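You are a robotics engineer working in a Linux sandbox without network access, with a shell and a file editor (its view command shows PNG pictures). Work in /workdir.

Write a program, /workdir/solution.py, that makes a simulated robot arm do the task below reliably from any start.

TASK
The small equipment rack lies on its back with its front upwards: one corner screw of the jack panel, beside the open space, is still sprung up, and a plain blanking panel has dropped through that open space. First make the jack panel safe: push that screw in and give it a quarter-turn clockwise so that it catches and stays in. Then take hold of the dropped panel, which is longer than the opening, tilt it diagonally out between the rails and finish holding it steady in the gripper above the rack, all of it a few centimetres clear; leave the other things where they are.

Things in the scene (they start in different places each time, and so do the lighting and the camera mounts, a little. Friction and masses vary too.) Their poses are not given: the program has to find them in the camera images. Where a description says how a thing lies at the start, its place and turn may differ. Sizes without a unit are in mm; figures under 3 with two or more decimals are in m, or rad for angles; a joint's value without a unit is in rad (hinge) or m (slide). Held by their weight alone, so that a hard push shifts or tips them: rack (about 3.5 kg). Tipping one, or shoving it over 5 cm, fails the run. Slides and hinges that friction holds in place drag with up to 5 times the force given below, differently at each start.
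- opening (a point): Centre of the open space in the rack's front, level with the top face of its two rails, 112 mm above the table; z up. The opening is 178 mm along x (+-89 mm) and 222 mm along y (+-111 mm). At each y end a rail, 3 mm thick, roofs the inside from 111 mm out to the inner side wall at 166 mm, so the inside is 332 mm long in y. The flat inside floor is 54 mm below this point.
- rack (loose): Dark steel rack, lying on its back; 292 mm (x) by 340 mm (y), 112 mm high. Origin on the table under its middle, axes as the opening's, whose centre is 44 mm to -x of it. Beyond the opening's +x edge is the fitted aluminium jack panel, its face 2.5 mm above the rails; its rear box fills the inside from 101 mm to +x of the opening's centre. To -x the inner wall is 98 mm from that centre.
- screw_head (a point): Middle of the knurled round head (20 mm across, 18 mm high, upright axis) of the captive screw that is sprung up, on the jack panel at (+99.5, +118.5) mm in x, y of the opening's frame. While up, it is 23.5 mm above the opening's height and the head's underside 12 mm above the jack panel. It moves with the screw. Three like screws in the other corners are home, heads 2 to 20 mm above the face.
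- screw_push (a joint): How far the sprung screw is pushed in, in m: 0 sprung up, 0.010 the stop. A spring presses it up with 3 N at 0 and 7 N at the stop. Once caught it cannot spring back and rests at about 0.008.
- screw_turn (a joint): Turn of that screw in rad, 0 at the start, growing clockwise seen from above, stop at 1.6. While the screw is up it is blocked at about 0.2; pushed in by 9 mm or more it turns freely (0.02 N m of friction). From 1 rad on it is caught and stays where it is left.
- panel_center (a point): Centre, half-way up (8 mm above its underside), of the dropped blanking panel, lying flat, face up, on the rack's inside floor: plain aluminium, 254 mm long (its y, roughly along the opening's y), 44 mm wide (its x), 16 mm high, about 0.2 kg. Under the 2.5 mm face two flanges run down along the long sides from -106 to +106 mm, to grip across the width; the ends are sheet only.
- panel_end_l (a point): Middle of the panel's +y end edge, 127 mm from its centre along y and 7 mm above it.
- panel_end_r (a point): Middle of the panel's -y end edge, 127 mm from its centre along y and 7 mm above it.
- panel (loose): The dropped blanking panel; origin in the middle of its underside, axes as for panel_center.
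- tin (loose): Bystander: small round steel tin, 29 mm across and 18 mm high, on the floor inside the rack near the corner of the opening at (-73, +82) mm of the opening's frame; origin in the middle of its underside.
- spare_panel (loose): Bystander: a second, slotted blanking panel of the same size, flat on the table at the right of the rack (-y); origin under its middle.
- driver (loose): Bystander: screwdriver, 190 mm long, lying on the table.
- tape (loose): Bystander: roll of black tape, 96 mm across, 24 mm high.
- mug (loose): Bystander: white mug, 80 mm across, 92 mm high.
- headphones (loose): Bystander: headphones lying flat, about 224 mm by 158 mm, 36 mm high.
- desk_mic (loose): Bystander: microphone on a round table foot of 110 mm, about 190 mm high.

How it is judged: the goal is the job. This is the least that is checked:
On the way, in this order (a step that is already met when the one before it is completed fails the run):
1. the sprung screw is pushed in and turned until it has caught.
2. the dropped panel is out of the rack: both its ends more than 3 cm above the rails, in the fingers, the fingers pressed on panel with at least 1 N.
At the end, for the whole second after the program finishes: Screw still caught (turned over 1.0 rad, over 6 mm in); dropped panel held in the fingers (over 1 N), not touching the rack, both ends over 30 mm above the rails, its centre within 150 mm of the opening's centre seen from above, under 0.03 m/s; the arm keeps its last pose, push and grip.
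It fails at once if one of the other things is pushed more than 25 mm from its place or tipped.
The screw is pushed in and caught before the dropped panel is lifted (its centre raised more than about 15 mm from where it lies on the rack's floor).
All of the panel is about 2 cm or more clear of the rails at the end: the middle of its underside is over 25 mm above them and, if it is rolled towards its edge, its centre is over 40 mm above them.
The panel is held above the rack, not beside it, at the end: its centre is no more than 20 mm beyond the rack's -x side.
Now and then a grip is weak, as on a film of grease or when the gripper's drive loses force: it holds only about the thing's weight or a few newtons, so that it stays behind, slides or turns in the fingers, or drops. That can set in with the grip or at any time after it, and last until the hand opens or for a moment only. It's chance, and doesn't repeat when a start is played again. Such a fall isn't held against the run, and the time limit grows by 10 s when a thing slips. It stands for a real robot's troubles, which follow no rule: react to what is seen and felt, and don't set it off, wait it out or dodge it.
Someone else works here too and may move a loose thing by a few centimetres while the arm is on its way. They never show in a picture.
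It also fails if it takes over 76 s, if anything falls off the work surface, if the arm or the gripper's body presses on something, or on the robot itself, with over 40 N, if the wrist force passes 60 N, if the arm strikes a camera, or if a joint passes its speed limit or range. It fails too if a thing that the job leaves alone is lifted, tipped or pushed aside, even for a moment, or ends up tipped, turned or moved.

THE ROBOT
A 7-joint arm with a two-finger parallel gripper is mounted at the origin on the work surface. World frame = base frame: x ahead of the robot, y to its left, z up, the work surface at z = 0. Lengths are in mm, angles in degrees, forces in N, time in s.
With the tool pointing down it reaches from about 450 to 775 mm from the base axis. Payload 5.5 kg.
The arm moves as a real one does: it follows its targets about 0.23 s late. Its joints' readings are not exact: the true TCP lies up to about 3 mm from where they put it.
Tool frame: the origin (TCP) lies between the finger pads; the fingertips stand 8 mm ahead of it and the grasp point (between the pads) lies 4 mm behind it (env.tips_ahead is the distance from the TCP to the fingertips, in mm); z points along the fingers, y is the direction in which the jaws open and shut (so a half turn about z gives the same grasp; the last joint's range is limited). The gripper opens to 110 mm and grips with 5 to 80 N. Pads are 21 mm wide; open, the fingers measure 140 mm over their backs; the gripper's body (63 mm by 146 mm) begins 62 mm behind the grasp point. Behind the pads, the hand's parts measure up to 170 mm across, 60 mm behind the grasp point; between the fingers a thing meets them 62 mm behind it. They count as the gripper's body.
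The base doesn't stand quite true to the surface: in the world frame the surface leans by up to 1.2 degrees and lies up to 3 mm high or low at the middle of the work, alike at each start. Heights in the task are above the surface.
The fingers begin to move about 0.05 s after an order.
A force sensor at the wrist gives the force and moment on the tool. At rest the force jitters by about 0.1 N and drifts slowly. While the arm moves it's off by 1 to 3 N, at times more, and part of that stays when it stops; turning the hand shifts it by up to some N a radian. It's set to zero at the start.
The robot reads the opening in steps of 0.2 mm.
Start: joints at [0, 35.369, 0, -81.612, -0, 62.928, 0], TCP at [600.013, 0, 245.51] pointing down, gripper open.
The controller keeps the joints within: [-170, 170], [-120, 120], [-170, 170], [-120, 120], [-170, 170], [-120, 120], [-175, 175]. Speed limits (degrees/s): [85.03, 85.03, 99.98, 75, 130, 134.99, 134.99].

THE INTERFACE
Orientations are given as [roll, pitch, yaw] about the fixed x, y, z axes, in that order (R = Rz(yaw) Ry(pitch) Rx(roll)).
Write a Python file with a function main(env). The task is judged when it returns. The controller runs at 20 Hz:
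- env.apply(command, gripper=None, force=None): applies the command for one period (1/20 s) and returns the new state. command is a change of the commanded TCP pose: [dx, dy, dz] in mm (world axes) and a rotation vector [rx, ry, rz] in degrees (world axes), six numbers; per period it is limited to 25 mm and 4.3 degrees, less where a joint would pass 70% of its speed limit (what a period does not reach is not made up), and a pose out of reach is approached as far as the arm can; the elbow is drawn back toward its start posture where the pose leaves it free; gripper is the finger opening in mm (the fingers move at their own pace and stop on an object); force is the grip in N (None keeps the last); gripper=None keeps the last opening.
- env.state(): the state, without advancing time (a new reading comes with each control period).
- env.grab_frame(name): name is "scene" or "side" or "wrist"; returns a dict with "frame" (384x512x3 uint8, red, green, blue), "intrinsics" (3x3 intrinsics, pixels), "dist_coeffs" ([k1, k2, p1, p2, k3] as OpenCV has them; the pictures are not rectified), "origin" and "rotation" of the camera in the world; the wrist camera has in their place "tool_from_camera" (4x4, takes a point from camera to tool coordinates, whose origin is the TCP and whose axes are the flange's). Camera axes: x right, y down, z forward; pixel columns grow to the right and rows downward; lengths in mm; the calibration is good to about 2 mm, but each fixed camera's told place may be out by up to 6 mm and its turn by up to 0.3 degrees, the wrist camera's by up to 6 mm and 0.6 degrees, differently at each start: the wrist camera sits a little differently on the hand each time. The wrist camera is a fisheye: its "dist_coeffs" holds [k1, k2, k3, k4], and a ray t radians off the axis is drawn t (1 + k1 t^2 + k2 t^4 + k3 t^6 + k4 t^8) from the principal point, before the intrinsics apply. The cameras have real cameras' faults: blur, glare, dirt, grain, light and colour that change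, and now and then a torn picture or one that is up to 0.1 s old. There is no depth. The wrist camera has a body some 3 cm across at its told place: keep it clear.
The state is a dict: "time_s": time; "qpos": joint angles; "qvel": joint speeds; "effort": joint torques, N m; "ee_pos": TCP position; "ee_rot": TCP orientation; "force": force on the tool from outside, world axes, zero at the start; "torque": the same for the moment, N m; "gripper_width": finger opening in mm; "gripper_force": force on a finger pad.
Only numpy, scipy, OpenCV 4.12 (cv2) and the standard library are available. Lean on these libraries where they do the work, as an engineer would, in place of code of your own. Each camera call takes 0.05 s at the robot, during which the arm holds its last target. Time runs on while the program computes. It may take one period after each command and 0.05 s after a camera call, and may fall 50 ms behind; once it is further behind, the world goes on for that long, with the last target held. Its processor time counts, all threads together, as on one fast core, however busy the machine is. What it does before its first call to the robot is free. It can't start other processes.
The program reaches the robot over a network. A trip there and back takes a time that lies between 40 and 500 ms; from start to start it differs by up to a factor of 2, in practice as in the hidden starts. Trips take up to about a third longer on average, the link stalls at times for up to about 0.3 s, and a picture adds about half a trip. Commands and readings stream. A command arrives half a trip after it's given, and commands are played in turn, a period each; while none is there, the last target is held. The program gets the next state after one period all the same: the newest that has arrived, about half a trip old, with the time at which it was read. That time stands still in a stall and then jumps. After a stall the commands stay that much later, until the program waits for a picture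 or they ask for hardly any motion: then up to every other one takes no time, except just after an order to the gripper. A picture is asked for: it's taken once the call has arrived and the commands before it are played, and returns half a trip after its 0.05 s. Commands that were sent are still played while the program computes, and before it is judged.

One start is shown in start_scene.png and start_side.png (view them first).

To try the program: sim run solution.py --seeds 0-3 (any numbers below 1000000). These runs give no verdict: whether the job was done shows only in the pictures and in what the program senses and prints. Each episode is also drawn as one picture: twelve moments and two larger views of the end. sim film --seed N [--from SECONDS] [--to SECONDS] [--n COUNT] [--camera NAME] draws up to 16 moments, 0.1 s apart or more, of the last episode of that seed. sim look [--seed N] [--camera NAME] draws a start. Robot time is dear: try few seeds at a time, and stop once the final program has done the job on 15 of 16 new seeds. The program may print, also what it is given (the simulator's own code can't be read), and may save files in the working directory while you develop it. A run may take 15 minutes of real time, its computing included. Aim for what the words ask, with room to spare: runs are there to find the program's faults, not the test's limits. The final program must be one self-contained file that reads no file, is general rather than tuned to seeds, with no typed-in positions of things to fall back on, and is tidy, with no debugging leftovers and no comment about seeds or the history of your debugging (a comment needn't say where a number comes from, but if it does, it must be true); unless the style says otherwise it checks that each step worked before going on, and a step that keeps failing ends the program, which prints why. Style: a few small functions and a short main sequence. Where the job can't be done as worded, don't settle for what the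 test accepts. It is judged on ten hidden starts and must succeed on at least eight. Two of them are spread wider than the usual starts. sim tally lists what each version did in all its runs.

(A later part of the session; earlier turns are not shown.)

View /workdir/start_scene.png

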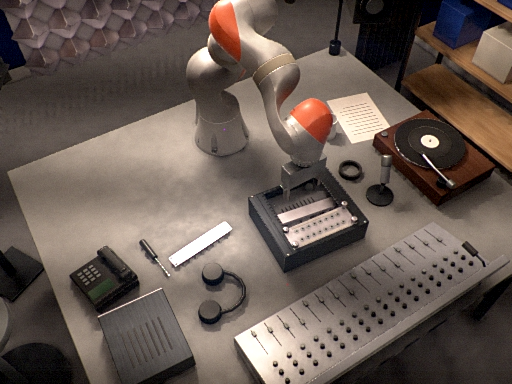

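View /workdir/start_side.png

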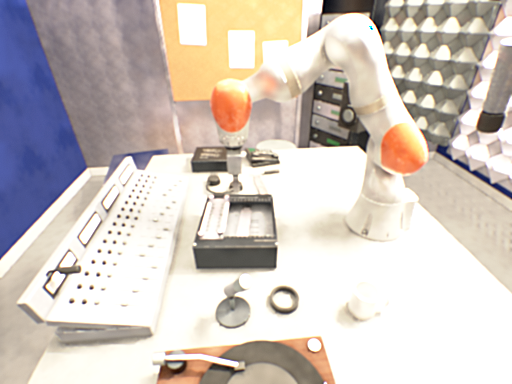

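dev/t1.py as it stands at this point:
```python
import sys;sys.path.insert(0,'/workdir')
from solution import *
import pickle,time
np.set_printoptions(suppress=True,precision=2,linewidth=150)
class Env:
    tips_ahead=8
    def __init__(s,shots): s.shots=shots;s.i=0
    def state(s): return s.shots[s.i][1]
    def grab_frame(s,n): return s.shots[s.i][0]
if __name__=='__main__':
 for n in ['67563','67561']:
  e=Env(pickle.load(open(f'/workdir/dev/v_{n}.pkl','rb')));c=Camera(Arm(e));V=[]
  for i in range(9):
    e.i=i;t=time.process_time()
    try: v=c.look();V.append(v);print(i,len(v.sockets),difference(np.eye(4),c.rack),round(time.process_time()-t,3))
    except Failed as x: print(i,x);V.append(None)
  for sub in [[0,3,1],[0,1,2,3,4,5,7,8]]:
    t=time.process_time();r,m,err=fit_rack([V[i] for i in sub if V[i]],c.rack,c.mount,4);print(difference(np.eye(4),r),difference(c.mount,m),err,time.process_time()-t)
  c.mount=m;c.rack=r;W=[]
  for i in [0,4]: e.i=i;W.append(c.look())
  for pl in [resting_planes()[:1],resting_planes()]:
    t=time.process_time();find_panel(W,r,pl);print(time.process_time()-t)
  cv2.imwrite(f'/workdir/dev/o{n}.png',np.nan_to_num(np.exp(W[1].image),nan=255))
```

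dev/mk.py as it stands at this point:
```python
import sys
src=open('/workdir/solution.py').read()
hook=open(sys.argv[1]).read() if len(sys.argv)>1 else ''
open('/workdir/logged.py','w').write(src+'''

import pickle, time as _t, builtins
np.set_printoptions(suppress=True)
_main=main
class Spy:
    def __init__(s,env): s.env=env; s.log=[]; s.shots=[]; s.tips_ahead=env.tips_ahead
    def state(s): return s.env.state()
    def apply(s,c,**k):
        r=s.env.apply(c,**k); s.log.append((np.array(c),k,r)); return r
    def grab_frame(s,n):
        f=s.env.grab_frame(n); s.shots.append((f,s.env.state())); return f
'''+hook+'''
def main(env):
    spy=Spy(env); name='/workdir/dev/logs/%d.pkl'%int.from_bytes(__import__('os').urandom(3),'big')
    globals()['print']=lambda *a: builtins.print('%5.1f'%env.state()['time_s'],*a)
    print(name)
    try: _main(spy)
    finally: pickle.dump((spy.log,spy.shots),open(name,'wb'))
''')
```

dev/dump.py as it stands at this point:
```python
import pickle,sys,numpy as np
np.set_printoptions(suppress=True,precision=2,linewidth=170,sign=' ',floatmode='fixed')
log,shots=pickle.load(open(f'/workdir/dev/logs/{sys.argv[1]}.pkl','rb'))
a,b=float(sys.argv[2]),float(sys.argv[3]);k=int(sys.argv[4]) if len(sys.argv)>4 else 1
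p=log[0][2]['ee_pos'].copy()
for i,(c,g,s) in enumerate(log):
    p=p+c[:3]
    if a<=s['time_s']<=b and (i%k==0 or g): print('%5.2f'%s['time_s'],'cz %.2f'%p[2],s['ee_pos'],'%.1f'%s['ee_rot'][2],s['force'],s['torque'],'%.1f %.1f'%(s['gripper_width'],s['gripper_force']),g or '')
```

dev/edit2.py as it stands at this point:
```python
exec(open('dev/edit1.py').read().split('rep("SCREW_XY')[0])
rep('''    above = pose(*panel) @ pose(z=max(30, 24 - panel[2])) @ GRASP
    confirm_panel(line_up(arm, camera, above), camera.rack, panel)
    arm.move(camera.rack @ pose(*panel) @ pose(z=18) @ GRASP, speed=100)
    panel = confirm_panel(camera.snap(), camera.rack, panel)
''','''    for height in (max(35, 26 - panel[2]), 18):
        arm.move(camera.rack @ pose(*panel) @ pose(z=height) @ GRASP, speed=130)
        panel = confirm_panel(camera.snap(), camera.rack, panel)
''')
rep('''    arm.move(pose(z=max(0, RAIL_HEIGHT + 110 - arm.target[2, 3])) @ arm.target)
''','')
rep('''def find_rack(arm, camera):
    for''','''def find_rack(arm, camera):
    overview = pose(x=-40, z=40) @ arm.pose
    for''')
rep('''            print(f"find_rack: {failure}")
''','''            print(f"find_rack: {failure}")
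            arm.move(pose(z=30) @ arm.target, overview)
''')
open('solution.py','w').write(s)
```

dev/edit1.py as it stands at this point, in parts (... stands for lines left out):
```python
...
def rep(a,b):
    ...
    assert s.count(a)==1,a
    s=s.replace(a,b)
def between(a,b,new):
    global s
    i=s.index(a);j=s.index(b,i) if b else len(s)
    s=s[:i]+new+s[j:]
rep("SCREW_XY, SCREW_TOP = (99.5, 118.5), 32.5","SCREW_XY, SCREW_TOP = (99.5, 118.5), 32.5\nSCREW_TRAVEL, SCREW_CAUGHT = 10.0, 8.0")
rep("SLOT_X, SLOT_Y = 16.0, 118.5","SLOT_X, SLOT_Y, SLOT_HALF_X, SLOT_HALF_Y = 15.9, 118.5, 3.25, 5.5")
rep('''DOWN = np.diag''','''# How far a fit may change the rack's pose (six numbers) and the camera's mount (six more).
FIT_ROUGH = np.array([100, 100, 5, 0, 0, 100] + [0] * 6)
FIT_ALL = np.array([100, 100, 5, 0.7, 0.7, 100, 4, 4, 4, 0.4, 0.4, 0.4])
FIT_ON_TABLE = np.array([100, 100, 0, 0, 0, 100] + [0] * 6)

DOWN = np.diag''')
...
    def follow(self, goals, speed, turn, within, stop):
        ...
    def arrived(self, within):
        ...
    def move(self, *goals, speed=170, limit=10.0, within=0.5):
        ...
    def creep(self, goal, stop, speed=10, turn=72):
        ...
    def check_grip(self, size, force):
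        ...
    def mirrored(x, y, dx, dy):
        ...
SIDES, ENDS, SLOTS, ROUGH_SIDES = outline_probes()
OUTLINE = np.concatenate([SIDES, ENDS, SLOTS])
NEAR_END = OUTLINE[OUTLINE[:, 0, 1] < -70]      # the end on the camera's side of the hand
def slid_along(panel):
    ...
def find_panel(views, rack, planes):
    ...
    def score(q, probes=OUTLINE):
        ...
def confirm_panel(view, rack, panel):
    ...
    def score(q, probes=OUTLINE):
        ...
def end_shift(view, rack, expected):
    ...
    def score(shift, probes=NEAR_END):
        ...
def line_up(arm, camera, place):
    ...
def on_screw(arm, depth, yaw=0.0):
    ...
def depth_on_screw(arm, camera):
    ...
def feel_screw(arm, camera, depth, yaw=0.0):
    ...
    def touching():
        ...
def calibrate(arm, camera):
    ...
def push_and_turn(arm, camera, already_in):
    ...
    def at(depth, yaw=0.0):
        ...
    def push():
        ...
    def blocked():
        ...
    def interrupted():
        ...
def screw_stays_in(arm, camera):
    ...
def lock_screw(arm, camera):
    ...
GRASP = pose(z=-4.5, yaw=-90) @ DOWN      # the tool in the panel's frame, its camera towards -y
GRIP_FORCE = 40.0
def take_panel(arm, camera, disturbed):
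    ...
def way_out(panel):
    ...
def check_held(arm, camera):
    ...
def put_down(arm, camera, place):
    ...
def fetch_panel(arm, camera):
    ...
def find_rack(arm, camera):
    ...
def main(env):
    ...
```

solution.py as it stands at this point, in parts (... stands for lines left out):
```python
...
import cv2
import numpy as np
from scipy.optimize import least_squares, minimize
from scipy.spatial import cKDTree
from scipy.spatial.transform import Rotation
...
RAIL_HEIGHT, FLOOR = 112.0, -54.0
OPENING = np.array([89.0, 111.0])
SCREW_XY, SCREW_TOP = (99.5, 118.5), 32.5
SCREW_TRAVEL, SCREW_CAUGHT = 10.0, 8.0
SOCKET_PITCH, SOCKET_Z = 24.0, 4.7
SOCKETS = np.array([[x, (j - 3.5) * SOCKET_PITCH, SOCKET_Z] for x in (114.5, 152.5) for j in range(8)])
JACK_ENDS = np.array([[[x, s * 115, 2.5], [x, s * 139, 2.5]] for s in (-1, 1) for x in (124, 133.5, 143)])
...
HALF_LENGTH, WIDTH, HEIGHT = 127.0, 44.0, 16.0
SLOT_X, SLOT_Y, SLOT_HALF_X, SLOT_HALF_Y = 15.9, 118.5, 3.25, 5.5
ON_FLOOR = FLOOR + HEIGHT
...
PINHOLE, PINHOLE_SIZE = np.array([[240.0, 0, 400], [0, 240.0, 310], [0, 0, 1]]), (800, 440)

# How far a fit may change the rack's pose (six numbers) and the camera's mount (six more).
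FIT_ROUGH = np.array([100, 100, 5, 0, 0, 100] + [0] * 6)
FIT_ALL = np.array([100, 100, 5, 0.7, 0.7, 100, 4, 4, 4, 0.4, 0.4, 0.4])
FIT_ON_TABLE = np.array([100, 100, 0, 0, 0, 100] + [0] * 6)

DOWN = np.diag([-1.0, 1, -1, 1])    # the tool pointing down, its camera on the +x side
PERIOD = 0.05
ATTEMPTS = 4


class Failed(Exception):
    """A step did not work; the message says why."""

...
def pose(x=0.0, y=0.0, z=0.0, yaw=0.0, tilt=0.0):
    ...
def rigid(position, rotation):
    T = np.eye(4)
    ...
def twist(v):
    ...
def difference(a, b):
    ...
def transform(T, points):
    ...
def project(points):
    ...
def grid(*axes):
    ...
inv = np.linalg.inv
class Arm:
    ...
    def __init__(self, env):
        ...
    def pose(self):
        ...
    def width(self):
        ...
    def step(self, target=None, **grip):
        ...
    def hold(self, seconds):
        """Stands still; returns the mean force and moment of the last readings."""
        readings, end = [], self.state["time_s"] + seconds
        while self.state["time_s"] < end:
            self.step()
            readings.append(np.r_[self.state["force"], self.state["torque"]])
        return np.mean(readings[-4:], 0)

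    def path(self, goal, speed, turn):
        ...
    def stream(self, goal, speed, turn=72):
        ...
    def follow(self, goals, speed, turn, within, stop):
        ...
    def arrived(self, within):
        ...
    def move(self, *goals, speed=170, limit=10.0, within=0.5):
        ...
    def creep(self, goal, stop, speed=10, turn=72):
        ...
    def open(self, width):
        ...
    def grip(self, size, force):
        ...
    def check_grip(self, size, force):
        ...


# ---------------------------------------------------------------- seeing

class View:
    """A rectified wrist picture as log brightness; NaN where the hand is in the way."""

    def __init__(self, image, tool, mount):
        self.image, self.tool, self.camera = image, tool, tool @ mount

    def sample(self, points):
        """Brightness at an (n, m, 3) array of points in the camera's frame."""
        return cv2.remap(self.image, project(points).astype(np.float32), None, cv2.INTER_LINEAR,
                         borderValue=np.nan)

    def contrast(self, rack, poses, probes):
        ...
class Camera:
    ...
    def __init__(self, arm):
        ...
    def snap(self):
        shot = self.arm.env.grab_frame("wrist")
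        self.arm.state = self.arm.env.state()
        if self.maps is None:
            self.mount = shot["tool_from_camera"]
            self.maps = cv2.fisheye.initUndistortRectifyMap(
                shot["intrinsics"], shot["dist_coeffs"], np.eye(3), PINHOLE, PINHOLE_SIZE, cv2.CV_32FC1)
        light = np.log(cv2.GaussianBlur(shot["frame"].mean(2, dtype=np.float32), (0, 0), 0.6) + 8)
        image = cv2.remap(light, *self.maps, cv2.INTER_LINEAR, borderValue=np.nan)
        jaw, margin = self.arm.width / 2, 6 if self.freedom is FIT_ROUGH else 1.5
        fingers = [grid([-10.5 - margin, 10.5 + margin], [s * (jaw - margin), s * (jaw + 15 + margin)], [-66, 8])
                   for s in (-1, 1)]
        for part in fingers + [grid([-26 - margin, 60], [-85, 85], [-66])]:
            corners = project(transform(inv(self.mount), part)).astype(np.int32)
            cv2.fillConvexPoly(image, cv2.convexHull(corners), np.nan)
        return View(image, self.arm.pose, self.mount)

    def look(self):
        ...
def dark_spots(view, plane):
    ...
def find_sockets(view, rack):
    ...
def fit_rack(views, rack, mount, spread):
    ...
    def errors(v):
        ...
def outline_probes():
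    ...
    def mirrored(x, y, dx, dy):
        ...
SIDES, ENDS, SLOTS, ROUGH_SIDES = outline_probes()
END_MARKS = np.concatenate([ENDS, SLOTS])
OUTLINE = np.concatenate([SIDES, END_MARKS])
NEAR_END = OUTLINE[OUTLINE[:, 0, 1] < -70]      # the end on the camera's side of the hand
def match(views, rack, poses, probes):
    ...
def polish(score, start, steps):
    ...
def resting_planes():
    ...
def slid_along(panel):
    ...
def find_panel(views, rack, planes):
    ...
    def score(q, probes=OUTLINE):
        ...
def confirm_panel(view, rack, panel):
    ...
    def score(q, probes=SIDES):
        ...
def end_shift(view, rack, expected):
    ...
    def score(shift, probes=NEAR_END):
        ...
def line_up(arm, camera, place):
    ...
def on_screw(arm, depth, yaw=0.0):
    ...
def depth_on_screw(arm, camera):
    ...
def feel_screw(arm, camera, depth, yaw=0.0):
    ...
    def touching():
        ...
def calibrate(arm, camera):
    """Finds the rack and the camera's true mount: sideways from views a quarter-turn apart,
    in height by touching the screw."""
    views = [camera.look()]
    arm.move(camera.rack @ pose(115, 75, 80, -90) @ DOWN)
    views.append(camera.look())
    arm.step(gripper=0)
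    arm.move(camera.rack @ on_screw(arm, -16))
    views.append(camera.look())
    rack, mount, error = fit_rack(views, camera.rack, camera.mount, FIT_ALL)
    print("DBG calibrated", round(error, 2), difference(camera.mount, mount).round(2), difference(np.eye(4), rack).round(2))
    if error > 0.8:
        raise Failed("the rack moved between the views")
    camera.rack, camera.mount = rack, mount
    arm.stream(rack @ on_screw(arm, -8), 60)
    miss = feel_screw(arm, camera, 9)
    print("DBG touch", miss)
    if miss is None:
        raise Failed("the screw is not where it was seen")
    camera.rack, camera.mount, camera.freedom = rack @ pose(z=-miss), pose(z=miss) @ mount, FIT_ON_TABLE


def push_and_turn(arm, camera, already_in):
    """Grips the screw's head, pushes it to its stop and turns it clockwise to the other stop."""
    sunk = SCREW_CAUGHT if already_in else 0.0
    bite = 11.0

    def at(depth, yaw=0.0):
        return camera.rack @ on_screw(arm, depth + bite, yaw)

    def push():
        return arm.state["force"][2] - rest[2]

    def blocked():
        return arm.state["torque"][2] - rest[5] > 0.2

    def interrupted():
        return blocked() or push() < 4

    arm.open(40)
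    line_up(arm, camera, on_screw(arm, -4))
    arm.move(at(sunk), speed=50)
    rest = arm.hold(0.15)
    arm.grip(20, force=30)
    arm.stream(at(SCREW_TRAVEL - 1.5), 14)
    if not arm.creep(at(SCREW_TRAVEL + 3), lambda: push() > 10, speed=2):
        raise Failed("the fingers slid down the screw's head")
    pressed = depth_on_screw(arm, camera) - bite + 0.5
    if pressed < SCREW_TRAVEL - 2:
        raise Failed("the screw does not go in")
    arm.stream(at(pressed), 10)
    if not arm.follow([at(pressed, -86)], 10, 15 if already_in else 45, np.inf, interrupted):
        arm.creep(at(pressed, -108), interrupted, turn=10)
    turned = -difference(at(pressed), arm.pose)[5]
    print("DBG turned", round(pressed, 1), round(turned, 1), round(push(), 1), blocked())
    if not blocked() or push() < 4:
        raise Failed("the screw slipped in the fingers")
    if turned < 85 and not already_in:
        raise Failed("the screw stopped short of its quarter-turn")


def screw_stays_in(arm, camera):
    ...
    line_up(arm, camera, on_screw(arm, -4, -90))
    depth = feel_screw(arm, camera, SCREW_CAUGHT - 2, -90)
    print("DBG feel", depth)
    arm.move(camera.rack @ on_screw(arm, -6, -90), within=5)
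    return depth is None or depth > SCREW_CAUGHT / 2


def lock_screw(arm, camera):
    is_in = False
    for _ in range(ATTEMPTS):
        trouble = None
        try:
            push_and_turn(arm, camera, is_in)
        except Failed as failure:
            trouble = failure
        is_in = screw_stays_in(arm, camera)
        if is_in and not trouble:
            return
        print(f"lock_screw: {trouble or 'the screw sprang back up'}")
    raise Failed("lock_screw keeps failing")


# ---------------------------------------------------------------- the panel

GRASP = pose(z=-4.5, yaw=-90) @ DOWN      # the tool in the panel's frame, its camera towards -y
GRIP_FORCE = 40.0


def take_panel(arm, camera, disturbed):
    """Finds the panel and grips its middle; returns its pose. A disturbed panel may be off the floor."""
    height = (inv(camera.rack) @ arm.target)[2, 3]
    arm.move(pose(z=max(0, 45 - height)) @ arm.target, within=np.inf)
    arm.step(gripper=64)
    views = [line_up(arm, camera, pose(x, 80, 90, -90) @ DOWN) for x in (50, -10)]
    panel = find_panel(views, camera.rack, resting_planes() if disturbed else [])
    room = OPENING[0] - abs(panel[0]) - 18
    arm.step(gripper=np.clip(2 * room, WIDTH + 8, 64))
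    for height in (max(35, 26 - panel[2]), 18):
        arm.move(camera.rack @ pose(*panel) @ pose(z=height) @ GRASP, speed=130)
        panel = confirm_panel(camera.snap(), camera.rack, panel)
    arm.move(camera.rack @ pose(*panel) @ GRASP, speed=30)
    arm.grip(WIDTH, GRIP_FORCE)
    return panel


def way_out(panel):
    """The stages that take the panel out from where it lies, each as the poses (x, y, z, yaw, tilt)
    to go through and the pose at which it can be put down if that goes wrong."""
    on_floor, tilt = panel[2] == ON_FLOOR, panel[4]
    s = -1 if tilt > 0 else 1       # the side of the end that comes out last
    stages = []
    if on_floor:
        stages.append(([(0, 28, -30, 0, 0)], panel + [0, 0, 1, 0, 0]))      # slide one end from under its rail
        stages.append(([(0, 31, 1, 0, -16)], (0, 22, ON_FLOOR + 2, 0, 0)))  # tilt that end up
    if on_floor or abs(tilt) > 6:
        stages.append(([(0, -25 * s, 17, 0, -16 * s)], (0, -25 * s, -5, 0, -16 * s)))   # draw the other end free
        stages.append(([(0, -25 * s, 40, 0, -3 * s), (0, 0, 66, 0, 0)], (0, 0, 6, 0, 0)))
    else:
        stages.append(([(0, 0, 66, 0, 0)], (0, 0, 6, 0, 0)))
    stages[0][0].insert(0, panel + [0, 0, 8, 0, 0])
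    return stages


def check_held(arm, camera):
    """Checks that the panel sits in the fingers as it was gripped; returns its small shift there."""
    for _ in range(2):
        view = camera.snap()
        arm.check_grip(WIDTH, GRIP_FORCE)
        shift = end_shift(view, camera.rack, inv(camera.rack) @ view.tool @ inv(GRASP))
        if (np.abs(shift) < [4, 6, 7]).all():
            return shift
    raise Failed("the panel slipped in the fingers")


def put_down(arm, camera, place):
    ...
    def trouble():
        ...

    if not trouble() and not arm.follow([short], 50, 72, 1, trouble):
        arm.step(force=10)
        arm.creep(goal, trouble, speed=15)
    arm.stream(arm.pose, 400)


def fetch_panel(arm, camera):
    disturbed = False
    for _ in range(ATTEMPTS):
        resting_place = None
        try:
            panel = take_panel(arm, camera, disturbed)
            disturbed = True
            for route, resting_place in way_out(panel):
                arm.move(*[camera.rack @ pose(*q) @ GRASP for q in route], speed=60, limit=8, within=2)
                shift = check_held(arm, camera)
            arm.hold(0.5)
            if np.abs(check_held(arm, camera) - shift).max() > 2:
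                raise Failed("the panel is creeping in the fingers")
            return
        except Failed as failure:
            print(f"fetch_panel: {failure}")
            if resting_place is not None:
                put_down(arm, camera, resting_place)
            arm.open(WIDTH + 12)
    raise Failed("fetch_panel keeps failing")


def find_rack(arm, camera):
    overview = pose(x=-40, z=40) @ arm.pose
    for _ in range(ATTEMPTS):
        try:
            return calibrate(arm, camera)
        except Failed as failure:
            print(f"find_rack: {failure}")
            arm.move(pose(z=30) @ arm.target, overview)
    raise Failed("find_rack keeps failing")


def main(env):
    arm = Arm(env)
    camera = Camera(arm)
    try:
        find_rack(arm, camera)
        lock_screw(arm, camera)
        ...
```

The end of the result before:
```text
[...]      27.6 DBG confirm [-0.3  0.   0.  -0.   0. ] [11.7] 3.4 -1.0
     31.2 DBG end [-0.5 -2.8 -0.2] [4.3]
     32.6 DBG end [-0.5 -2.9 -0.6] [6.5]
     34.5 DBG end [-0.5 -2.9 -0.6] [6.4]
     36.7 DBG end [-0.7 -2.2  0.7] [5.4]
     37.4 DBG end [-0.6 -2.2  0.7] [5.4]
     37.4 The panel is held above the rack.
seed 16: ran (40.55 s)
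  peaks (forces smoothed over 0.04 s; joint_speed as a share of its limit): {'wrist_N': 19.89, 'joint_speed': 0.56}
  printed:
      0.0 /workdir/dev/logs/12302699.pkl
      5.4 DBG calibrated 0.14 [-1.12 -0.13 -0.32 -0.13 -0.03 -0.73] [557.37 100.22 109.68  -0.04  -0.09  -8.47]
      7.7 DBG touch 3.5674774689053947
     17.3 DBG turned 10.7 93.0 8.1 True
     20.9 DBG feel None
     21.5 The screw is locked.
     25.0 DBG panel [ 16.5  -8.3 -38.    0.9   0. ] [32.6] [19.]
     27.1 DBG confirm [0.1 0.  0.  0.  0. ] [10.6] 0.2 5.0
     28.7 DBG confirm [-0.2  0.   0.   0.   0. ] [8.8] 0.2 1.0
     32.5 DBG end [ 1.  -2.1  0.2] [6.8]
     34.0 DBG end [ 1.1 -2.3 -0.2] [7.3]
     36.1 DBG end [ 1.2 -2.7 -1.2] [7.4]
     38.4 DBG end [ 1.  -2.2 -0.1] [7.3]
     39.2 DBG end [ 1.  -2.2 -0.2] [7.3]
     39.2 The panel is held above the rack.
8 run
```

```bash
cd /workdir/dev; cat > t4.py <<'E'
from t1 import *
import glob,solution,os
solution.print=lambda *a:None
for fn in sys.argv[1:] or sorted(glob.glob('logs/*.pkl'),key=os.path.getmtime):
  log,shots=pickle.load(open(fn,'rb'))
  if len(shots)!=14: continue
  e=Env(shots);c=Camera(Arm(e));V=[]
  for i in range(3): e.i=i;V.append(c.look())
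  c.rack,c.mount,_=fit_rack(V,c.rack,c.mount,FIT_ALL);c.freedom=FIT_ON_TABLE;r0=c.rack
  e.i=1;v=c.look()
  try:p0=find_panel([v],c.rack,[])
  except Failed: p0=np.zeros(5)
  W=[]
  for i in (5,6): e.i=i;W.append(c.look())
  p1=find_panel(W,c.rack,[]);r1=c.rack
  pa=find_panel(W,c.rack,resting_planes())
  miss=[]
  e.i=8;v=c.snap()
  for d in [(20,0,0),(-20,0,0),(35,0,0),(-35,0,0),(44,0,0),(-44,0,0),(0,-25,0),(0,25,0),(12,20,0),(-12,20,0),(0,0,10),(-10,-25,5)]:
    try: confirm_panel(v,r1,p1+[d[0],d[1],0,d[2],0]);miss.append(d)
    except Failed: pass
  e.i=13
  try: c.look();d=difference(r0,c.rack)[[0,1,5]]
  except Failed: d=None
  print(fn[5:-4],'panel',p1[[0,1,3]],'moved',(p1-p0)[[0,1,3]],'any-plane',np.abs(pa-p1).max().round(1),'rack',difference(r0,r1)[[0,1,5]],d,'undetected',miss)
E
python3 t4.py
```

```text
13772923 panel [ 9.82 13.29  9.74] moved [-0.78  0.18  0.05] any-plane 0.0 rack [ 0.4  -0.35  0.02] [ 1.2  -1.02  0.02] undetected []
13772915 panel [ -5.76  10.25 -12.16] moved [-0.37  0.39  0.1 ] any-plane 0.0 rack [-0.01  0.76 -0.04] [ 0.47  0.08 -0.02] undetected []
13773071 panel [23.9  -2.96 -3.17] moved [-0.91  0.87 -0.11] any-plane 0.0 rack [ 0.54  0.11 -0.04] [ 1.23 -0.52 -0.  ] undetected []
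2161803 panel [13.26  4.06  1.28] moved [-0.43 -0.14 -0.11] any-plane 0.0 rack [0.12 0.54 0.02] [ 0.34 -0.16  0.08] undetected []
10282272 panel [ 5.35 10.93 -4.66] moved [-0.33 -0.22  0.05] any-plane 0.0 rack [ 0.26 -0.03 -0.02] [ 0.45 -0.63  0.05] undetected []
9062451 panel [21.54 -0.39 -1.23] moved [-0.85 -1.   -0.15] any-plane 0.0 rack [ 0.19 -0.01  0.11] [ 0.98 -0.52  0.03] undetected []
7746177 panel [13.25 -7.16 -6.63] moved [-0.47  0.45 -0.  ] any-plane 0.0 rack [ 0.34  0.06 -0.06] [ 1.21 -0.53 -0.08] undetected [(0, -25, 0), (0, 25, 0)]
956767 panel [ 0.56  3.72 -2.65] moved [-1.66 -1.16  0.06] any-plane 0.0 rack [ 0.79 -0.29  0.1 ] [ 1.35 -0.69  0.12] undetected []
9863782 panel [ 10.71  -7.22 -12.28] moved [-1.16  1.27 -0.38] any-plane 0.0 rack [ 0.36 -0.62 -0.12] [ 1.87 -1.38 -0.1 ] undetected []
6961952 panel [  1.59   9.63 -10.59] moved [-0.92 -0.42 -0.05] any-plane 0.0 rack [ 0.36 -0.02  0.01] [ 0.97 -0.67  0.02] undetected []
12302699 panel [16.64 -8.36  0.86] moved [-0.16 -0.13  0.01] any-plane 0.0 rack [-0.04  0.49  0.05] [ 0.58 -0.26  0.05] undetected [(0, -25, 0), (0, 25, 0)]
```

```bash
cd /workdir; cp solution.py dev/solution_dbg.py; cat > dev/edit4.py <<'E'
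exec(open('dev/edit1.py').read().split('rep("SCREW_XY')[0])
s=''.join(l for l in s.splitlines(True) if '"DBG' not in l)
rep("[4, 6, 7]","[4, 6, 9]")
rep("on_screw(arm, -8), 60)\n    miss = feel_screw(arm, camera, 9)","on_screw(arm, -9), 60)\n    miss = feel_screw(arm, camera, 10)")
between("def find_rack","def main","")
rep('''def push_and_turn''','''def find_rack(arm, camera):
    overview = pose(x=-40, z=40) @ arm.pose
    for _ in range(ATTEMPTS):
        try:
            return calibrate(arm, camera)
        except Failed as failure:
            print(f"find_rack: {failure}")
            arm.move(pose(z=30) @ arm.target, overview)
    raise Failed("find_rack keeps failing")


def push_and_turn''')
rep('''    room = OPENING[0] - abs(panel[0]) - 18
    arm.step(gripper=np.clip(2 * room, WIDTH + 8, 64))
''','''    jaws = min(2 * (OPENING[0] - abs(panel[0]) - FINGER - 2), 64)
    if jaws < WIDTH + 4:
        raise Failed("there is no room for a finger beside the panel")
    arm.step(gripper=jaws)
''')
rep("(jaw + 15 + margin)","(jaw + FINGER + margin)")
rep("PERIOD = 0.05","FINGER = 15.0                       # a finger's thickness\nPERIOD = 0.05")
rep("    bite = 11.0\n","    bite = 11.0     # how far the fingertips reach down the head\n")
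rep('''def lock_screw(arm, camera):
''','''def lock_screw(arm, camera):
    """Works on the screw until it has been felt to reach its turning stop and to stay in."""
''')
rep('''def fetch_panel(arm, camera):
    disturbed = False
''','''def carry_out(arm, camera, panel):
    """Takes the gripped panel out stage by stage and holds it still; puts it down again if it slips."""
    for route, resting_place in way_out(panel):
        try:
            arm.move(*[camera.rack @ pose(*q) @ GRASP for q in route], speed=60, limit=8, within=2)
            shift = check_held(arm, camera)
            if route[-1] is HELD_CLEAR:
                arm.hold(0.5)
                if np.abs(check_held(arm, camera) - shift).max() > 2:
                    raise Failed("the panel is creeping in the fingers")
        except Failed:
            put_down(arm, camera, resting_place)
            raise


def fetch_panel(arm, camera):
    disturbed = False
''')
between("        resting_place = None\n","            arm.open(WIDTH + 12)",'''        try:
            panel = take_panel(arm, camera, disturbed)
            disturbed = True
            return carry_out(arm, camera, panel)
        except Failed as failure:
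            print(f"fetch_panel: {failure}")
''')
rep("arm.open(WIDTH + 12)","arm.open(max(arm.width, WIDTH + 10))")
between("    on_floor, tilt = panel[2]","def check_held",'''    on_floor, tilt = panel[2] == ON_FLOOR, panel[4]
    s = -1 if tilt > 0 else 1       # the side of the end that comes out last
    stages = []
    if on_floor:
        # Slide one end from under its rail, then tilt that end up.
        stages.append(([(0, 28, ON_FLOOR + 8, 0, 0)], panel + [0, 0, 1, 0, 0]))
        stages.append(([(0, 31, 1, 0, -16)], (0, 22, ON_FLOOR + 2, 0, 0)))
    if on_floor or abs(tilt) > 6:
        # Draw it out lengthwise until the low end is free, then raise that end too.
        stages.append(([(0, -25 * s, 17, 0, -16 * s)], (0, -25 * s, -5, 0, -16 * s)))
        stages.append(([(0, -25 * s, 40, 0, -3 * s), HELD_CLEAR], ACROSS_RAILS))
    else:
        stages.append(([HELD_CLEAR], ACROSS_RAILS))
    stages[0][0].insert(0, panel + [0, 0, 8, 0, 0])
    return stages


''')
rep("GRIP_FORCE = 40.0\n","GRIP_FORCE = 40.0\nHELD_CLEAR, ACROSS_RAILS = (0, 0, HEIGHT + 50, 0, 0), (0, 0, 6, 0, 0)\n")
rep('''    def __init__(self, image, tool, mount):
        self.image, self.tool, self.camera = image, tool, tool @ mount
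''','''    def __init__(self, image, tool, mount):
        self.image, self.tool, self.camera = image, tool, tool @ mount
        self.sockets = self.pixels = None       # the sockets found in it, and where
''')
rep('''        """Stands still; returns the mean force and moment of the last readings."""''','''        """Stands still; returns the mean force and moment of the last readings."""''')
open('solution.py','w').write(s)
E
python3 dev/edit4.py; python3 -m pyflakes solution.py 2>&1 | head; sed -n '/^# -* the screw/,$p' solution.py; wc -l solution.py
weak(){ cat > dev/hook.py <<E
_ap=Spy.apply
def apply(s,c,**k):
    if k.get('force')==40 and not hasattr(s,'n'): s.n=0
    if hasattr(s,'n'):
        s.n+=1
        if s.n==$1: k=dict(k,force=5); print('INJECT')
    return _ap(s,c,**k)
Spy.apply=apply
_fp=find_panel
def find_panel(*a):
    p=_fp(*a); print(p.round(1)); return p
E
python3 dev/mk.py dev/hook.py; cp logged.py $2; }
weak 82 inj_a.py; weak 125 inj_b.py; sim run inj_a.py --seeds 17; sim run inj_b.py --seeds 18
```

```text
# ---------------------------------------------------------------- the screw

def line_up(arm, camera, place):
    """Brings the tool to a pose in the rack's frame, until a fresh look finds the rack unmoved."""
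    for _ in range(3):
        arm.move(camera.rack @ place)
        view = camera.look()
        if np.linalg.norm(difference(arm.target, camera.rack @ place)[:2]) < 5:
            return view
    raise Failed("the rack does not stay in place")


def on_screw(arm, depth, yaw=0.0):
    """Tool pose in the rack's frame: on the screw's axis, fingertips depth below its sprung top."""
    return pose(*SCREW_XY, SCREW_TOP - depth + arm.env.tips_ahead, yaw) @ DOWN


def depth_on_screw(arm, camera):
    return (inv(camera.rack @ on_screw(arm, 0)) @ arm.pose)[2, 3]


def feel_screw(arm, camera, depth, yaw=0.0):
    """Lowers the shut fingers on the screw as far as depth; returns the depth at which they met it, or None."""
    rest = arm.hold(0.15)[2]
    touches = []

    def touching():
        touches.append(depth_on_screw(arm, camera) if arm.state["force"][2] - rest > 1.8 else None)
        return len(touches) > 2 and None not in touches[-3:]

    return touches[-3] if arm.creep(camera.rack @ on_screw(arm, depth, yaw), touching) else None


def calibrate(arm, camera):
    """Finds the rack and the camera's true mount: sideways from views a quarter-turn apart,
    in height by touching the screw."""
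    views = [camera.look()]
    arm.move(camera.rack @ pose(115, 75, 80, -90) @ DOWN)
    views.append(camera.look())
    arm.step(gripper=0)
    arm.move(camera.rack @ on_screw(arm, -16))
    views.append(camera.look())
    rack, mount, error = fit_rack(views, camera.rack, camera.mount, FIT_ALL)
    if error > 0.8:
        raise Failed("the rack moved between the views")
    camera.rack, camera.mount = rack, mount
    arm.stream(rack @ on_screw(arm, -9), 60)
    miss = feel_screw(arm, camera, 10)
    if miss is None:
        raise Failed("the screw is not where it was seen")
    camera.rack, camera.mount, camera.freedom = rack @ pose(z=-miss), pose(z=miss) @ mount, FIT_ON_TABLE


def find_rack(arm, camera):
    overview = pose(x=-40, z=40) @ arm.pose
    for _ in range(ATTEMPTS):
        try:
            return calibrate(arm, camera)
        except Failed as failure:
            print(f"find_rack: {failure}")
            arm.move(pose(z=30) @ arm.target, overview)
    raise Failed("find_rack keeps failing")


def push_and_turn(arm, camera, already_in):
    """Grips the screw's head, pushes it to its stop and turns it clockwise to the other stop."""
    sunk = SCREW_CAUGHT if already_in else 0.0
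    bite = 11.0     # how far the fingertips reach down the head

    def at(depth, yaw=0.0):
        return camera.rack @ on_screw(arm, depth + bite, yaw)

    def push():
        return arm.state["force"][2] - rest[2]

    def blocked():
        return arm.state["torque"][2] - rest[5] > 0.2

    def interrupted():
        return blocked() or push() < 4

    arm.open(40)
    line_up(arm, camera, on_screw(arm, -4))
    arm.move(at(sunk), speed=50)
    rest = arm.hold(0.15)
    arm.grip(20, force=30)
    arm.stream(at(SCREW_TRAVEL - 1.5), 14)
    if not arm.creep(at(SCREW_TRAVEL + 3), lambda: push() > 10, speed=2):
        raise Failed("the fingers slid down the screw's head")
    pressed = depth_on_screw(arm, camera) - bite + 0.5
    if pressed < SCREW_TRAVEL - 2:
        raise Failed("the screw does not go in")
    arm.stream(at(pressed), 10)
    if not arm.follow([at(pressed, -86)], 10, 15 if already_in else 45, np.inf, interrupted):
        arm.creep(at(pressed, -108), interrupted, turn=10)
    turned = -difference(at(pressed), arm.pose)[5]
    if not blocked() or push() < 4:
        raise Failed("the screw slipped in the fingers")
    if turned < 85 and not already_in:
        raise Failed("the screw stopped short of its quarter-turn")


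def screw_stays_in(arm, camera):
    """Lets go of the screw and feels whether it has come back up."""
    arm.open(40)
    arm.move(camera.rack @ on_screw(arm, -4, -90), limit=25, within=2)
    arm.step(gripper=0)
    line_up(arm, camera, on_screw(arm, -4, -90))
    depth = feel_screw(arm, camera, SCREW_CAUGHT - 2, -90)
    arm.move(camera.rack @ on_screw(arm, -6, -90), within=5)
    return depth is None or depth > SCREW_CAUGHT / 2


def lock_screw(arm, camera):
    """Works on the screw until it has been felt to reach its turning stop and to stay in."""
    is_in = False
    for _ in range(ATTEMPTS):
        trouble = None
        try:
            push_and_turn(arm, camera, is_in)
        except Failed as failure:
            trouble = failure
        is_in = screw_stays_in(arm, camera)
        if is_in and not trouble:
            return
        print(f"lock_screw: {trouble or 'the screw sprang back up'}")
    raise Failed("lock_screw keeps failing")


# ---------------------------------------------------------------- the panel

GRASP = pose(z=-4.5, yaw=-90) @ DOWN      # the tool in the panel's frame, its camera towards -y
GRIP_FORCE = 40.0
HELD_CLEAR, ACROSS_RAILS = (0, 0, HEIGHT + 50, 0, 0), (0, 0, 6, 0, 0)


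def take_panel(arm, camera, disturbed):
    """Finds the panel and grips its middle; returns its pose. A disturbed panel may be off the floor."""
    height = (inv(camera.rack) @ arm.target)[2, 3]
    arm.move(pose(z=max(0, 45 - height)) @ arm.target, within=np.inf)
    arm.step(gripper=64)
    views = [line_up(arm, camera, pose(x, 80, 90, -90) @ DOWN) for x in (50, -10)]
    panel = find_panel(views, camera.rack, resting_planes() if disturbed else [])
    jaws = min(2 * (OPENING[0] - abs(panel[0]) - FINGER - 2), 64)
    if jaws < WIDTH + 4:
        raise Failed("there is no room for a finger beside the panel")
    arm.step(gripper=jaws)
    for height in (max(35, 26 - panel[2]), 18):
        arm.move(camera.rack @ pose(*panel) @ pose(z=height) @ GRASP, speed=130)
        panel = confirm_panel(camera.snap(), camera.rack, panel)
    arm.move(camera.rack @ pose(*panel) @ GRASP, speed=30)
    arm.grip(WIDTH, GRIP_FORCE)
    return panel


def way_out(panel):
    """The stages that take the panel out from where it lies, each as the poses (x, y, z, yaw, tilt)
    to go through and the pose at which it can be put down if that goes wrong."""
    on_floor, tilt = panel[2] == ON_FLOOR, panel[4]
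    s = -1 if tilt > 0 else 1       # the side of the end that comes out last
    stages = []
    if on_floor:
        # Slide one end from under its rail, then tilt that end up.
        stages.append(([(0, 28, ON_FLOOR + 8, 0, 0)], panel + [0, 0, 1, 0, 0]))
        stages.append(([(0, 31, 1, 0, -16)], (0, 22, ON_FLOOR + 2, 0, 0)))
    if on_floor or abs(tilt) > 6:
        # Draw it out lengthwise until the low end is free, then raise that end too.
        stages.append(([(0, -25 * s, 17, 0, -16 * s)], (0, -25 * s, -5, 0, -16 * s)))
        stages.append(([(0, -25 * s, 40, 0, -3 * s), HELD_CLEAR], ACROSS_RAILS))
    else:
        stages.append(([HELD_CLEAR], ACROSS_RAILS))
    stages[0][0].insert(0, panel + [0, 0, 8, 0, 0])
    return stages


def check_held(arm, camera):
    """Checks that the panel sits in the fingers as it was gripped; returns its small shift there."""
    for _ in range(2):
        view = camera.snap()
        arm.check_grip(WIDTH, GRIP_FORCE)
        shift = end_shift(view, camera.rack, inv(camera.rack) @ view.tool @ inv(GRASP))
        if (np.abs(shift) < [4, 6, 9]).all():
            return shift
    raise Failed("the panel slipped in the fingers")


def put_down(arm, camera, place):
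    """Lowers the panel to its place. The fingers stop short of where they would land on it if it has
    fallen out, and go on only if they still have it, in a grip light enough for it to yield."""
    goal = camera.rack @ pose(*place) @ GRASP
    short = pose(z=np.clip(arm.target[2, 3] - goal[2, 3], 0, HEIGHT)) @ goal
    rest = arm.state["force"]

    def trouble():
        return abs(arm.width - WIDTH) > 4 or np.linalg.norm(arm.state["force"] - rest) > 8

    if not trouble() and not arm.follow([short], 50, 72, 1, trouble):
        arm.step(force=10)
        arm.creep(goal, trouble, speed=15)
    arm.stream(arm.pose, 400)


def carry_out(arm, camera, panel):
    """Takes the gripped panel out stage by stage and holds it still; puts it down again if it slips."""
    for route, resting_place in way_out(panel):
        try:
            arm.move(*[camera.rack @ pose(*q) @ GRASP for q in route], speed=60, limit=8, within=2)
            shift = check_held(arm, camera)
            if route[-1] is HELD_CLEAR:
                arm.hold(0.5)
                if np.abs(check_held(arm, camera) - shift).max() > 2:
                    raise Failed("the panel is creeping in the fingers")
        except Failed:
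            put_down(arm, camera, resting_place)
            raise


def fetch_panel(arm, camera):
    disturbed = False
    for _ in range(ATTEMPTS):
        try:
            panel = take_panel(arm, camera, disturbed)
            disturbed = True
            return carry_out(arm, camera, panel)
        except Failed as failure:
            print(f"fetch_panel: {failure}")
            arm.open(max(arm.width, WIDTH + 10))
    raise Failed("fetch_panel keeps failing")


def main(env):
    arm = Arm(env)
    camera = Camera(arm)
    try:
        find_rack(arm, camera)
        lock_screw(arm, camera)
        print("The screw is locked.")
        fetch_panel(arm, camera)
        print("The panel is held above the rack.")
    except Failed as failure:
        print(f"Stopped: {failure}.")
645 solution.py
seed 17: ran (51.87 s, 0.35 s of it while the program computed)
  peaks (forces smoothed over 0.04 s; joint_speed as a share of its limit): {'wrist_N': 19.47, 'joint_speed': 0.56}
  printed:
      0.0 /workdir/dev/logs/1298559.pkl
     20.7 The screw is locked.
     23.9 [  6.  -13.6 -38.  -20.3   0. ]
     32.9 INJECT
     33.1 fetch_panel: the grip has lost its force
     37.5 [  5.9 -13.9 -38.  -19.4   0. ]
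     50.5 The panel is held above the rack.
seed 17 drawn, picture: /workdir/pics/film_25_17.png
1 run
seed 18: ran (53.22 s, 0.26 s of it while the program computed)
  peaks (forces smoothed over 0.04 s; joint_speed as a share of its limit): {'wrist_N': 21.37, 'joint_speed': 0.51}
  printed:
      0.0 /workdir/dev/logs/14947231.pkl
     20.9 The screw is locked.
     24.2 [ 11.5  -8.7 -38.   -3.5   0. ]
     33.7 fetch_panel: the grip has lost its force
     35.6 INJECT
     38.3 [ 11.3  -9.3 -38.   -2.8   0. ]
     51.9 The panel is held above the rack.
seed 18 drawn, picture: /workdir/pics/film_26_18.png
1 run
```

```bash
cd /workdir; python3 dev/dump.py 1298559 27.8 33.4 4; echo; python3 dev/dump.py 14947231 28.3 34 4
```

```text
27.85 cz 68.79 [ 581.61   56.42   77.33] 75.2 [ 0.64 -0.14  0.47] [ 0.01  0.01 -0.00] 64.1 0.0 
28.05 cz 64.91 [ 581.51   56.41   72.12] 75.2 [ 0.40 -0.63  0.03] [ 0.01  0.00 -0.00] 64.1 0.0 
28.23 cz 64.63 [ 581.43   56.37   67.65] 75.2 [ 0.64 -0.15 -0.39] [ 0.02  0.01 -0.00] 64.1 0.0 
28.45 cz 64.63 [ 581.34   56.38   65.25] 75.3 [ 0.47 -0.17  0.10] [ 0.01  0.00 -0.00] 64.1 0.0 
28.55 cz 64.63 [ 581.33   56.34   64.90] 75.3 [ 0.35 -0.25 -0.01] [ 0.01  0.00  0.00] 64.1 0.0 {'gripper': 0, 'force': 40.0}
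28.65 cz 64.63 [ 581.38   56.36   64.79] 75.3 [ 0.45 -0.22  0.09] [ 0.01  0.01  0.00] 64.1 0.0 
28.85 cz 64.63 [ 581.35   56.35   64.69] 75.3 [ 0.08 -0.23  1.61] [-0.01  0.07  0.02] 43.5 39.9 
29.05 cz 67.63 [ 581.35   56.37   64.68] 75.3 [ 0.48 -0.13  0.40] [ 0.01 -0.03  0.02] 43.7 4.4 
29.25 cz 72.63 [ 581.32   56.37   65.91] 75.3 [ 0.74 -0.07 -0.62] [-0.01 -0.02  0.02] 43.7 4.3 
29.29 cz 72.62 [ 581.30   56.40   66.69] 75.3 [ 0.32  0.24 -0.49] [ 0.00 -0.01  0.01] 43.7 4.3 
29.65 cz 72.58 [ 581.29   56.84   72.14] 75.5 [ 0.88 -0.75 -0.09] [-0.03 -0.02 -0.02] 43.7 4.3 
29.83 cz 72.55 [ 580.47   59.92   72.50] 77.1 [-0.04 -1.46 -0.20] [-0.06 -0.02 -0.02] 43.7 4.3 
30.05 cz 72.52 [ 578.18   69.28   72.53] 81.7 [ 0.40 -0.37  0.08] [-0.04 -0.01 -0.01] 43.7 4.3 
30.25 cz 72.51 [ 575.66   79.74   72.57] 86.9 [ 0.10 -0.67  0.61] [-0.03 -0.01 -0.02] 43.7 4.3 
30.45 cz 72.51 [ 573.18   89.97   72.53] 91.9 [ 0.64  0.11  0.94] [-0.01 -0.01 -0.00] 43.7 4.3 
30.65 cz 72.51 [ 571.80   95.49   72.52] 94.7 [ 0.42 -0.22 -0.10] [-0.01 -0.01 -0.01] 43.7 4.3 
31.18 cz 72.51 [ 571.39   97.15   72.54] 95.5 [ 0.40 -0.08 -0.27] [ 0.09  0.04 -0.02] 43.7 4.3 
31.39 cz 72.51 [ 571.91   94.92   72.51] 94.4 [ 0.20  1.12  0.19] [ 0.11  0.03  0.01] 43.7 4.3 
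31.59 cz 72.51 [ 573.62   88.01   72.50] 90.9 [ 0.11 -0.05  0.16] [ 0.08  0.02  0.01] 43.7 4.3 
31.79 cz 72.51 [ 575.77   79.21   72.51] 86.6 [ 0.17 -0.21  0.74] [ 0.08  0.02  0.02] 43.7 4.3 
31.99 cz 72.51 [ 578.09   69.82   72.50] 81.9 [ 0.33  0.12  0.67] [ 0.07  0.01  0.02] 43.7 4.3 
32.17 cz 72.51 [ 580.04   61.83   72.53] 78.0 [ 0.42 -0.55  0.21] [ 0.05  0.01  0.01] 43.7 4.3 
32.39 cz 72.51 [ 581.09   57.45   72.53] 75.8 [ 0.55  0.20  0.31] [ 0.06  0.02  0.01] 43.7 4.3 
32.49 cz 72.51 [ 581.24   56.85   72.55] 75.5 [ 0.33  0.03  0.75] [ 0.06  0.01  0.01] 43.7 4.3 {'force': 10}
32.59 cz 72.10 [ 581.29   56.60   72.55] 75.4 [ 0.46 -0.01  0.51] [ 0.09  0.01  0.01] 43.7 10.0 
32.79 cz 69.76 [ 581.38   56.46   72.47] 75.3 [-0.79  0.25  6.71] [ 0.13  0.30  0.04] 43.7 10.0 
32.94 cz 70.17 [ 581.58   56.43   72.07] 75.3 [-4.00  0.08 19.90] [ 0.10  1.00  0.01] 43.7 10.0 {'force': 5}
32.99 cz 71.28 [ 581.53   56.42   71.39] 75.3 [ 1.16 -0.64  1.08] [-0.00 -0.13  0.01] 43.7 10.0 
33.14 cz 72.38 [ 581.48   56.40   70.45] 75.3 [-0.68 -0.22  8.41] [ 0.00  0.28  0.01] 43.7 5.0 {'gripper': 54.0}
33.18 cz 72.38 [ 581.42   56.39   70.52] 75.3 [ 1.11 -0.20 -0.54] [ 0.03 -0.06  0.00] 43.7 5.0 
33.39 cz 72.38 [ 581.40   56.42   71.80] 75.3 [ 0.62 -0.44  0.29] [ 0.01  0.00 -0.01] 53.3 0.0 

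28.31 cz 72.18 [538.85 -22.59  81.07] 94.1 [ 0.52 -0.00  0.41] [ 0.01 -0.01  0.01] 64.1 0.0 
28.50 cz 66.92 [538.76 -22.57  76.74] 94.1 [ 0.79  0.09 -0.00] [-0.00 -0.00  0.02] 64.1 0.0 
28.71 cz 65.26 [538.62 -22.61  71.17] 94.1 [ 0.67  0.04  0.05] [ 0.01 -0.01  0.02] 64.1 0.0 
28.89 cz 65.26 [538.50 -22.64  67.27] 94.1 [ 0.56 -0.13 -0.06] [ 0.00 -0.00  0.01] 64.1 0.0 
29.10 cz 65.26 [538.51 -22.66  65.69] 94.1 [ 0.72 -0.03 -0.09] [ 0.00 -0.01  0.01] 64.1 0.0 
29.15 cz 65.26 [538.50 -22.67  65.54] 94.1 [ 0.77  0.12 -0.07] [-0.00 -0.01  0.01] 64.1 0.0 {'gripper': 0, 'force': 40.0}
29.31 cz 65.26 [538.50 -22.63  65.38] 94.1 [ 0.58  0.02  0.10] [-0.00 -0.01  0.02] 63.4 0.0 
29.50 cz 65.26 [538.48 -22.63  65.33] 94.1 [ 0.29  0.09  0.81] [ 0.01 -0.00  0.01] 43.5 39.9 
29.69 cz 66.76 [538.49 -22.65  65.31] 94.1 [ 0.37  0.14  0.76] [ 0.01 -0.00  0.03] 43.7 9.8 
29.90 cz 72.76 [538.47 -22.67  65.48] 94.1 [ 0.74  0.10 -1.11] [ 0.01 -0.06  0.03] 43.7 9.7 
30.09 cz 73.25 [538.49 -22.63  68.50] 94.1 [ 0.56 -0.27 -1.28] [-0.00 -0.01  0.03] 43.7 9.7 
30.31 cz 73.24 [538.23 -21.95  72.20] 94.2 [ 0.92 -0.50 -1.03] [-0.07 -0.06  0.01] 43.7 9.7 
30.51 cz 73.23 [535.72 -16.49  73.06] 94.8 [ 0.31 -1.14 -1.31] [-0.06 -0.05  0.02] 43.7 9.7 
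30.71 cz 73.22 [532.12  -8.52  73.21] 95.6 [ 0.93 -0.18 -1.01] [-0.06 -0.04  0.02] 43.7 9.7 
30.91 cz 73.22 [ 527.95    0.73   73.23] 96.5 [ 1.03 -1.02 -0.34] [-0.04 -0.03  0.03] 43.7 9.7 
31.11 cz 73.22 [ 524.33    8.72   73.23] 97.3 [ 0.39 -0.21 -0.23] [-0.04 -0.02  0.02] 43.7 9.7 
31.56 cz 73.22 [ 522.72   12.18   73.25] 97.7 [ 0.76 -0.31 -0.84] [-0.04 -0.03  0.02] 43.7 9.7 
31.77 cz 73.22 [ 522.73   12.06   73.22] 97.7 [ 0.37  0.38 -0.52] [ 0.07  0.04  0.02] 43.7 9.7 
31.93 cz 73.22 [ 523.59   10.42   73.27] 97.5 [ 0.07  0.78  0.01] [ 0.12  0.04  0.02] 43.7 9.7 
32.17 cz 73.22 [ 526.89    3.10   73.26] 96.7 [ 0.48  0.47  1.15] [ 0.09  0.03  0.01] 43.7 9.7 
32.34 cz 73.22 [528.86  -1.20  73.27] 96.3 [ 0.61  1.35  1.44] [ 0.14  0.04  0.02] 43.7 9.7 
32.58 cz 73.22 [532.78  -9.90  73.27] 95.4 [ 0.40  1.09 -0.26] [ 0.12  0.04  0.02] 43.7 9.7 
32.77 cz 73.22 [536.29 -17.67  73.27] 94.6 [ 1.01  1.02  1.06] [ 0.10  0.03  0.02] 43.7 9.7 
32.98 cz 73.22 [537.99 -21.48  73.28] 94.3 [ 0.54  0.89  0.46] [ 0.10  0.04  0.00] 43.7 9.7 
33.07 cz 73.22 [538.25 -22.13  73.27] 94.2 [ 0.50  0.56  0.72] [ 0.10  0.04  0.01] 43.7 9.7 {'force': 10}
33.17 cz 72.80 [538.40 -22.39  73.29] 94.2 [ 0.33  0.82  0.82] [ 0.11  0.03  0.01] 43.7 9.7 
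33.37 cz 70.43 [538.48 -22.60  73.22] 94.1 [-0.45  0.93  4.61] [ 0.18  0.21  0.01] 43.7 10.0 
33.56 cz 72.02 [538.57 -22.60  72.61] 94.1 [-4.26  1.07 20.80] [ 0.11  1.15  0.00] 43.7 10.0 
33.72 cz 73.16 [538.60 -22.65  71.36] 94.1 [-3.95  0.41 20.82] [-0.00  1.11  0.01] 43.7 10.0 {'gripper': 54.0}
33.75 cz 73.16 [538.57 -22.68  71.33] 94.1 [-4.14  0.22 19.81] [-0.01  1.11  0.01] 43.7 10.0 
33.95 cz 73.16 [538.54 -22.58  72.28] 94.1 [ 0.66  0.18  0.32] [-0.00 -0.00  0.02] 52.2 0.0
```

```bash
cd /workdir; sed -i 's/arm.step(force=10)/arm.step(force=6)/' solution.py
weak(){ cat > dev/hook.py <<E
_ap=Spy.apply
def apply(s,c,**k):
    if k.get('force')==40 and not hasattr(s,'n'): s.n=0
    if hasattr(s,'n'):
        s.n+=1
        if s.n==$1: k=dict(k,force=5); print('INJECT')
    return _ap(s,c,**k)
Spy.apply=apply
_fp=find_panel
def find_panel(*a):
    p=_fp(*a); print(p.round(1)); return p
E
python3 dev/mk.py dev/hook.py; cp logged.py $2; }
weak 88 inj_a.py; weak 125 inj_b.py; sim run inj_a.py --seeds 19; sim run inj_b.py --seeds 20
```

```text
seed 19: ran (51.29 s, 0.24 s of it while the program computed)
  peaks (forces smoothed over 0.04 s; joint_speed as a share of its limit): {'wrist_N': 21.6, 'joint_speed': 0.44}
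  printed:
      0.0 /workdir/dev/logs/1774666.pkl
     20.6 The screw is locked.
     23.8 [  2.3 -13.8 -38.   -3.2   0. ]
     33.3 INJECT
     36.5 fetch_panel: the grip has lost its force
     40.9 [ -1.8 -25.7  -8.5  -0.  -15.7]
     49.9 The panel is held above the rack.
seed 19 drawn, picture: /workdir/pics/film_27_19.png
1 run
seed 20: ran (52.65 s, 0.23 s of it while the program computed)
  peaks (forces smoothed over 0.04 s; joint_speed as a share of its limit): {'wrist_N': 18.96, 'joint_speed': 0.48}
  printed:
      0.0 /workdir/dev/logs/8251198.pkl
     20.6 The screw is locked.
     23.8 [  6.3  -8.2 -38.   -9.9   0. ]
     35.3 INJECT
     39.8 fetch_panel: the grip has lost its force
     44.0 [-0.4 -1.   2.3  0.2  0.1]
     51.3 The panel is held above the rack.
seed 20 drawn, picture: /workdir/pics/film_28_20.png
1 run
```

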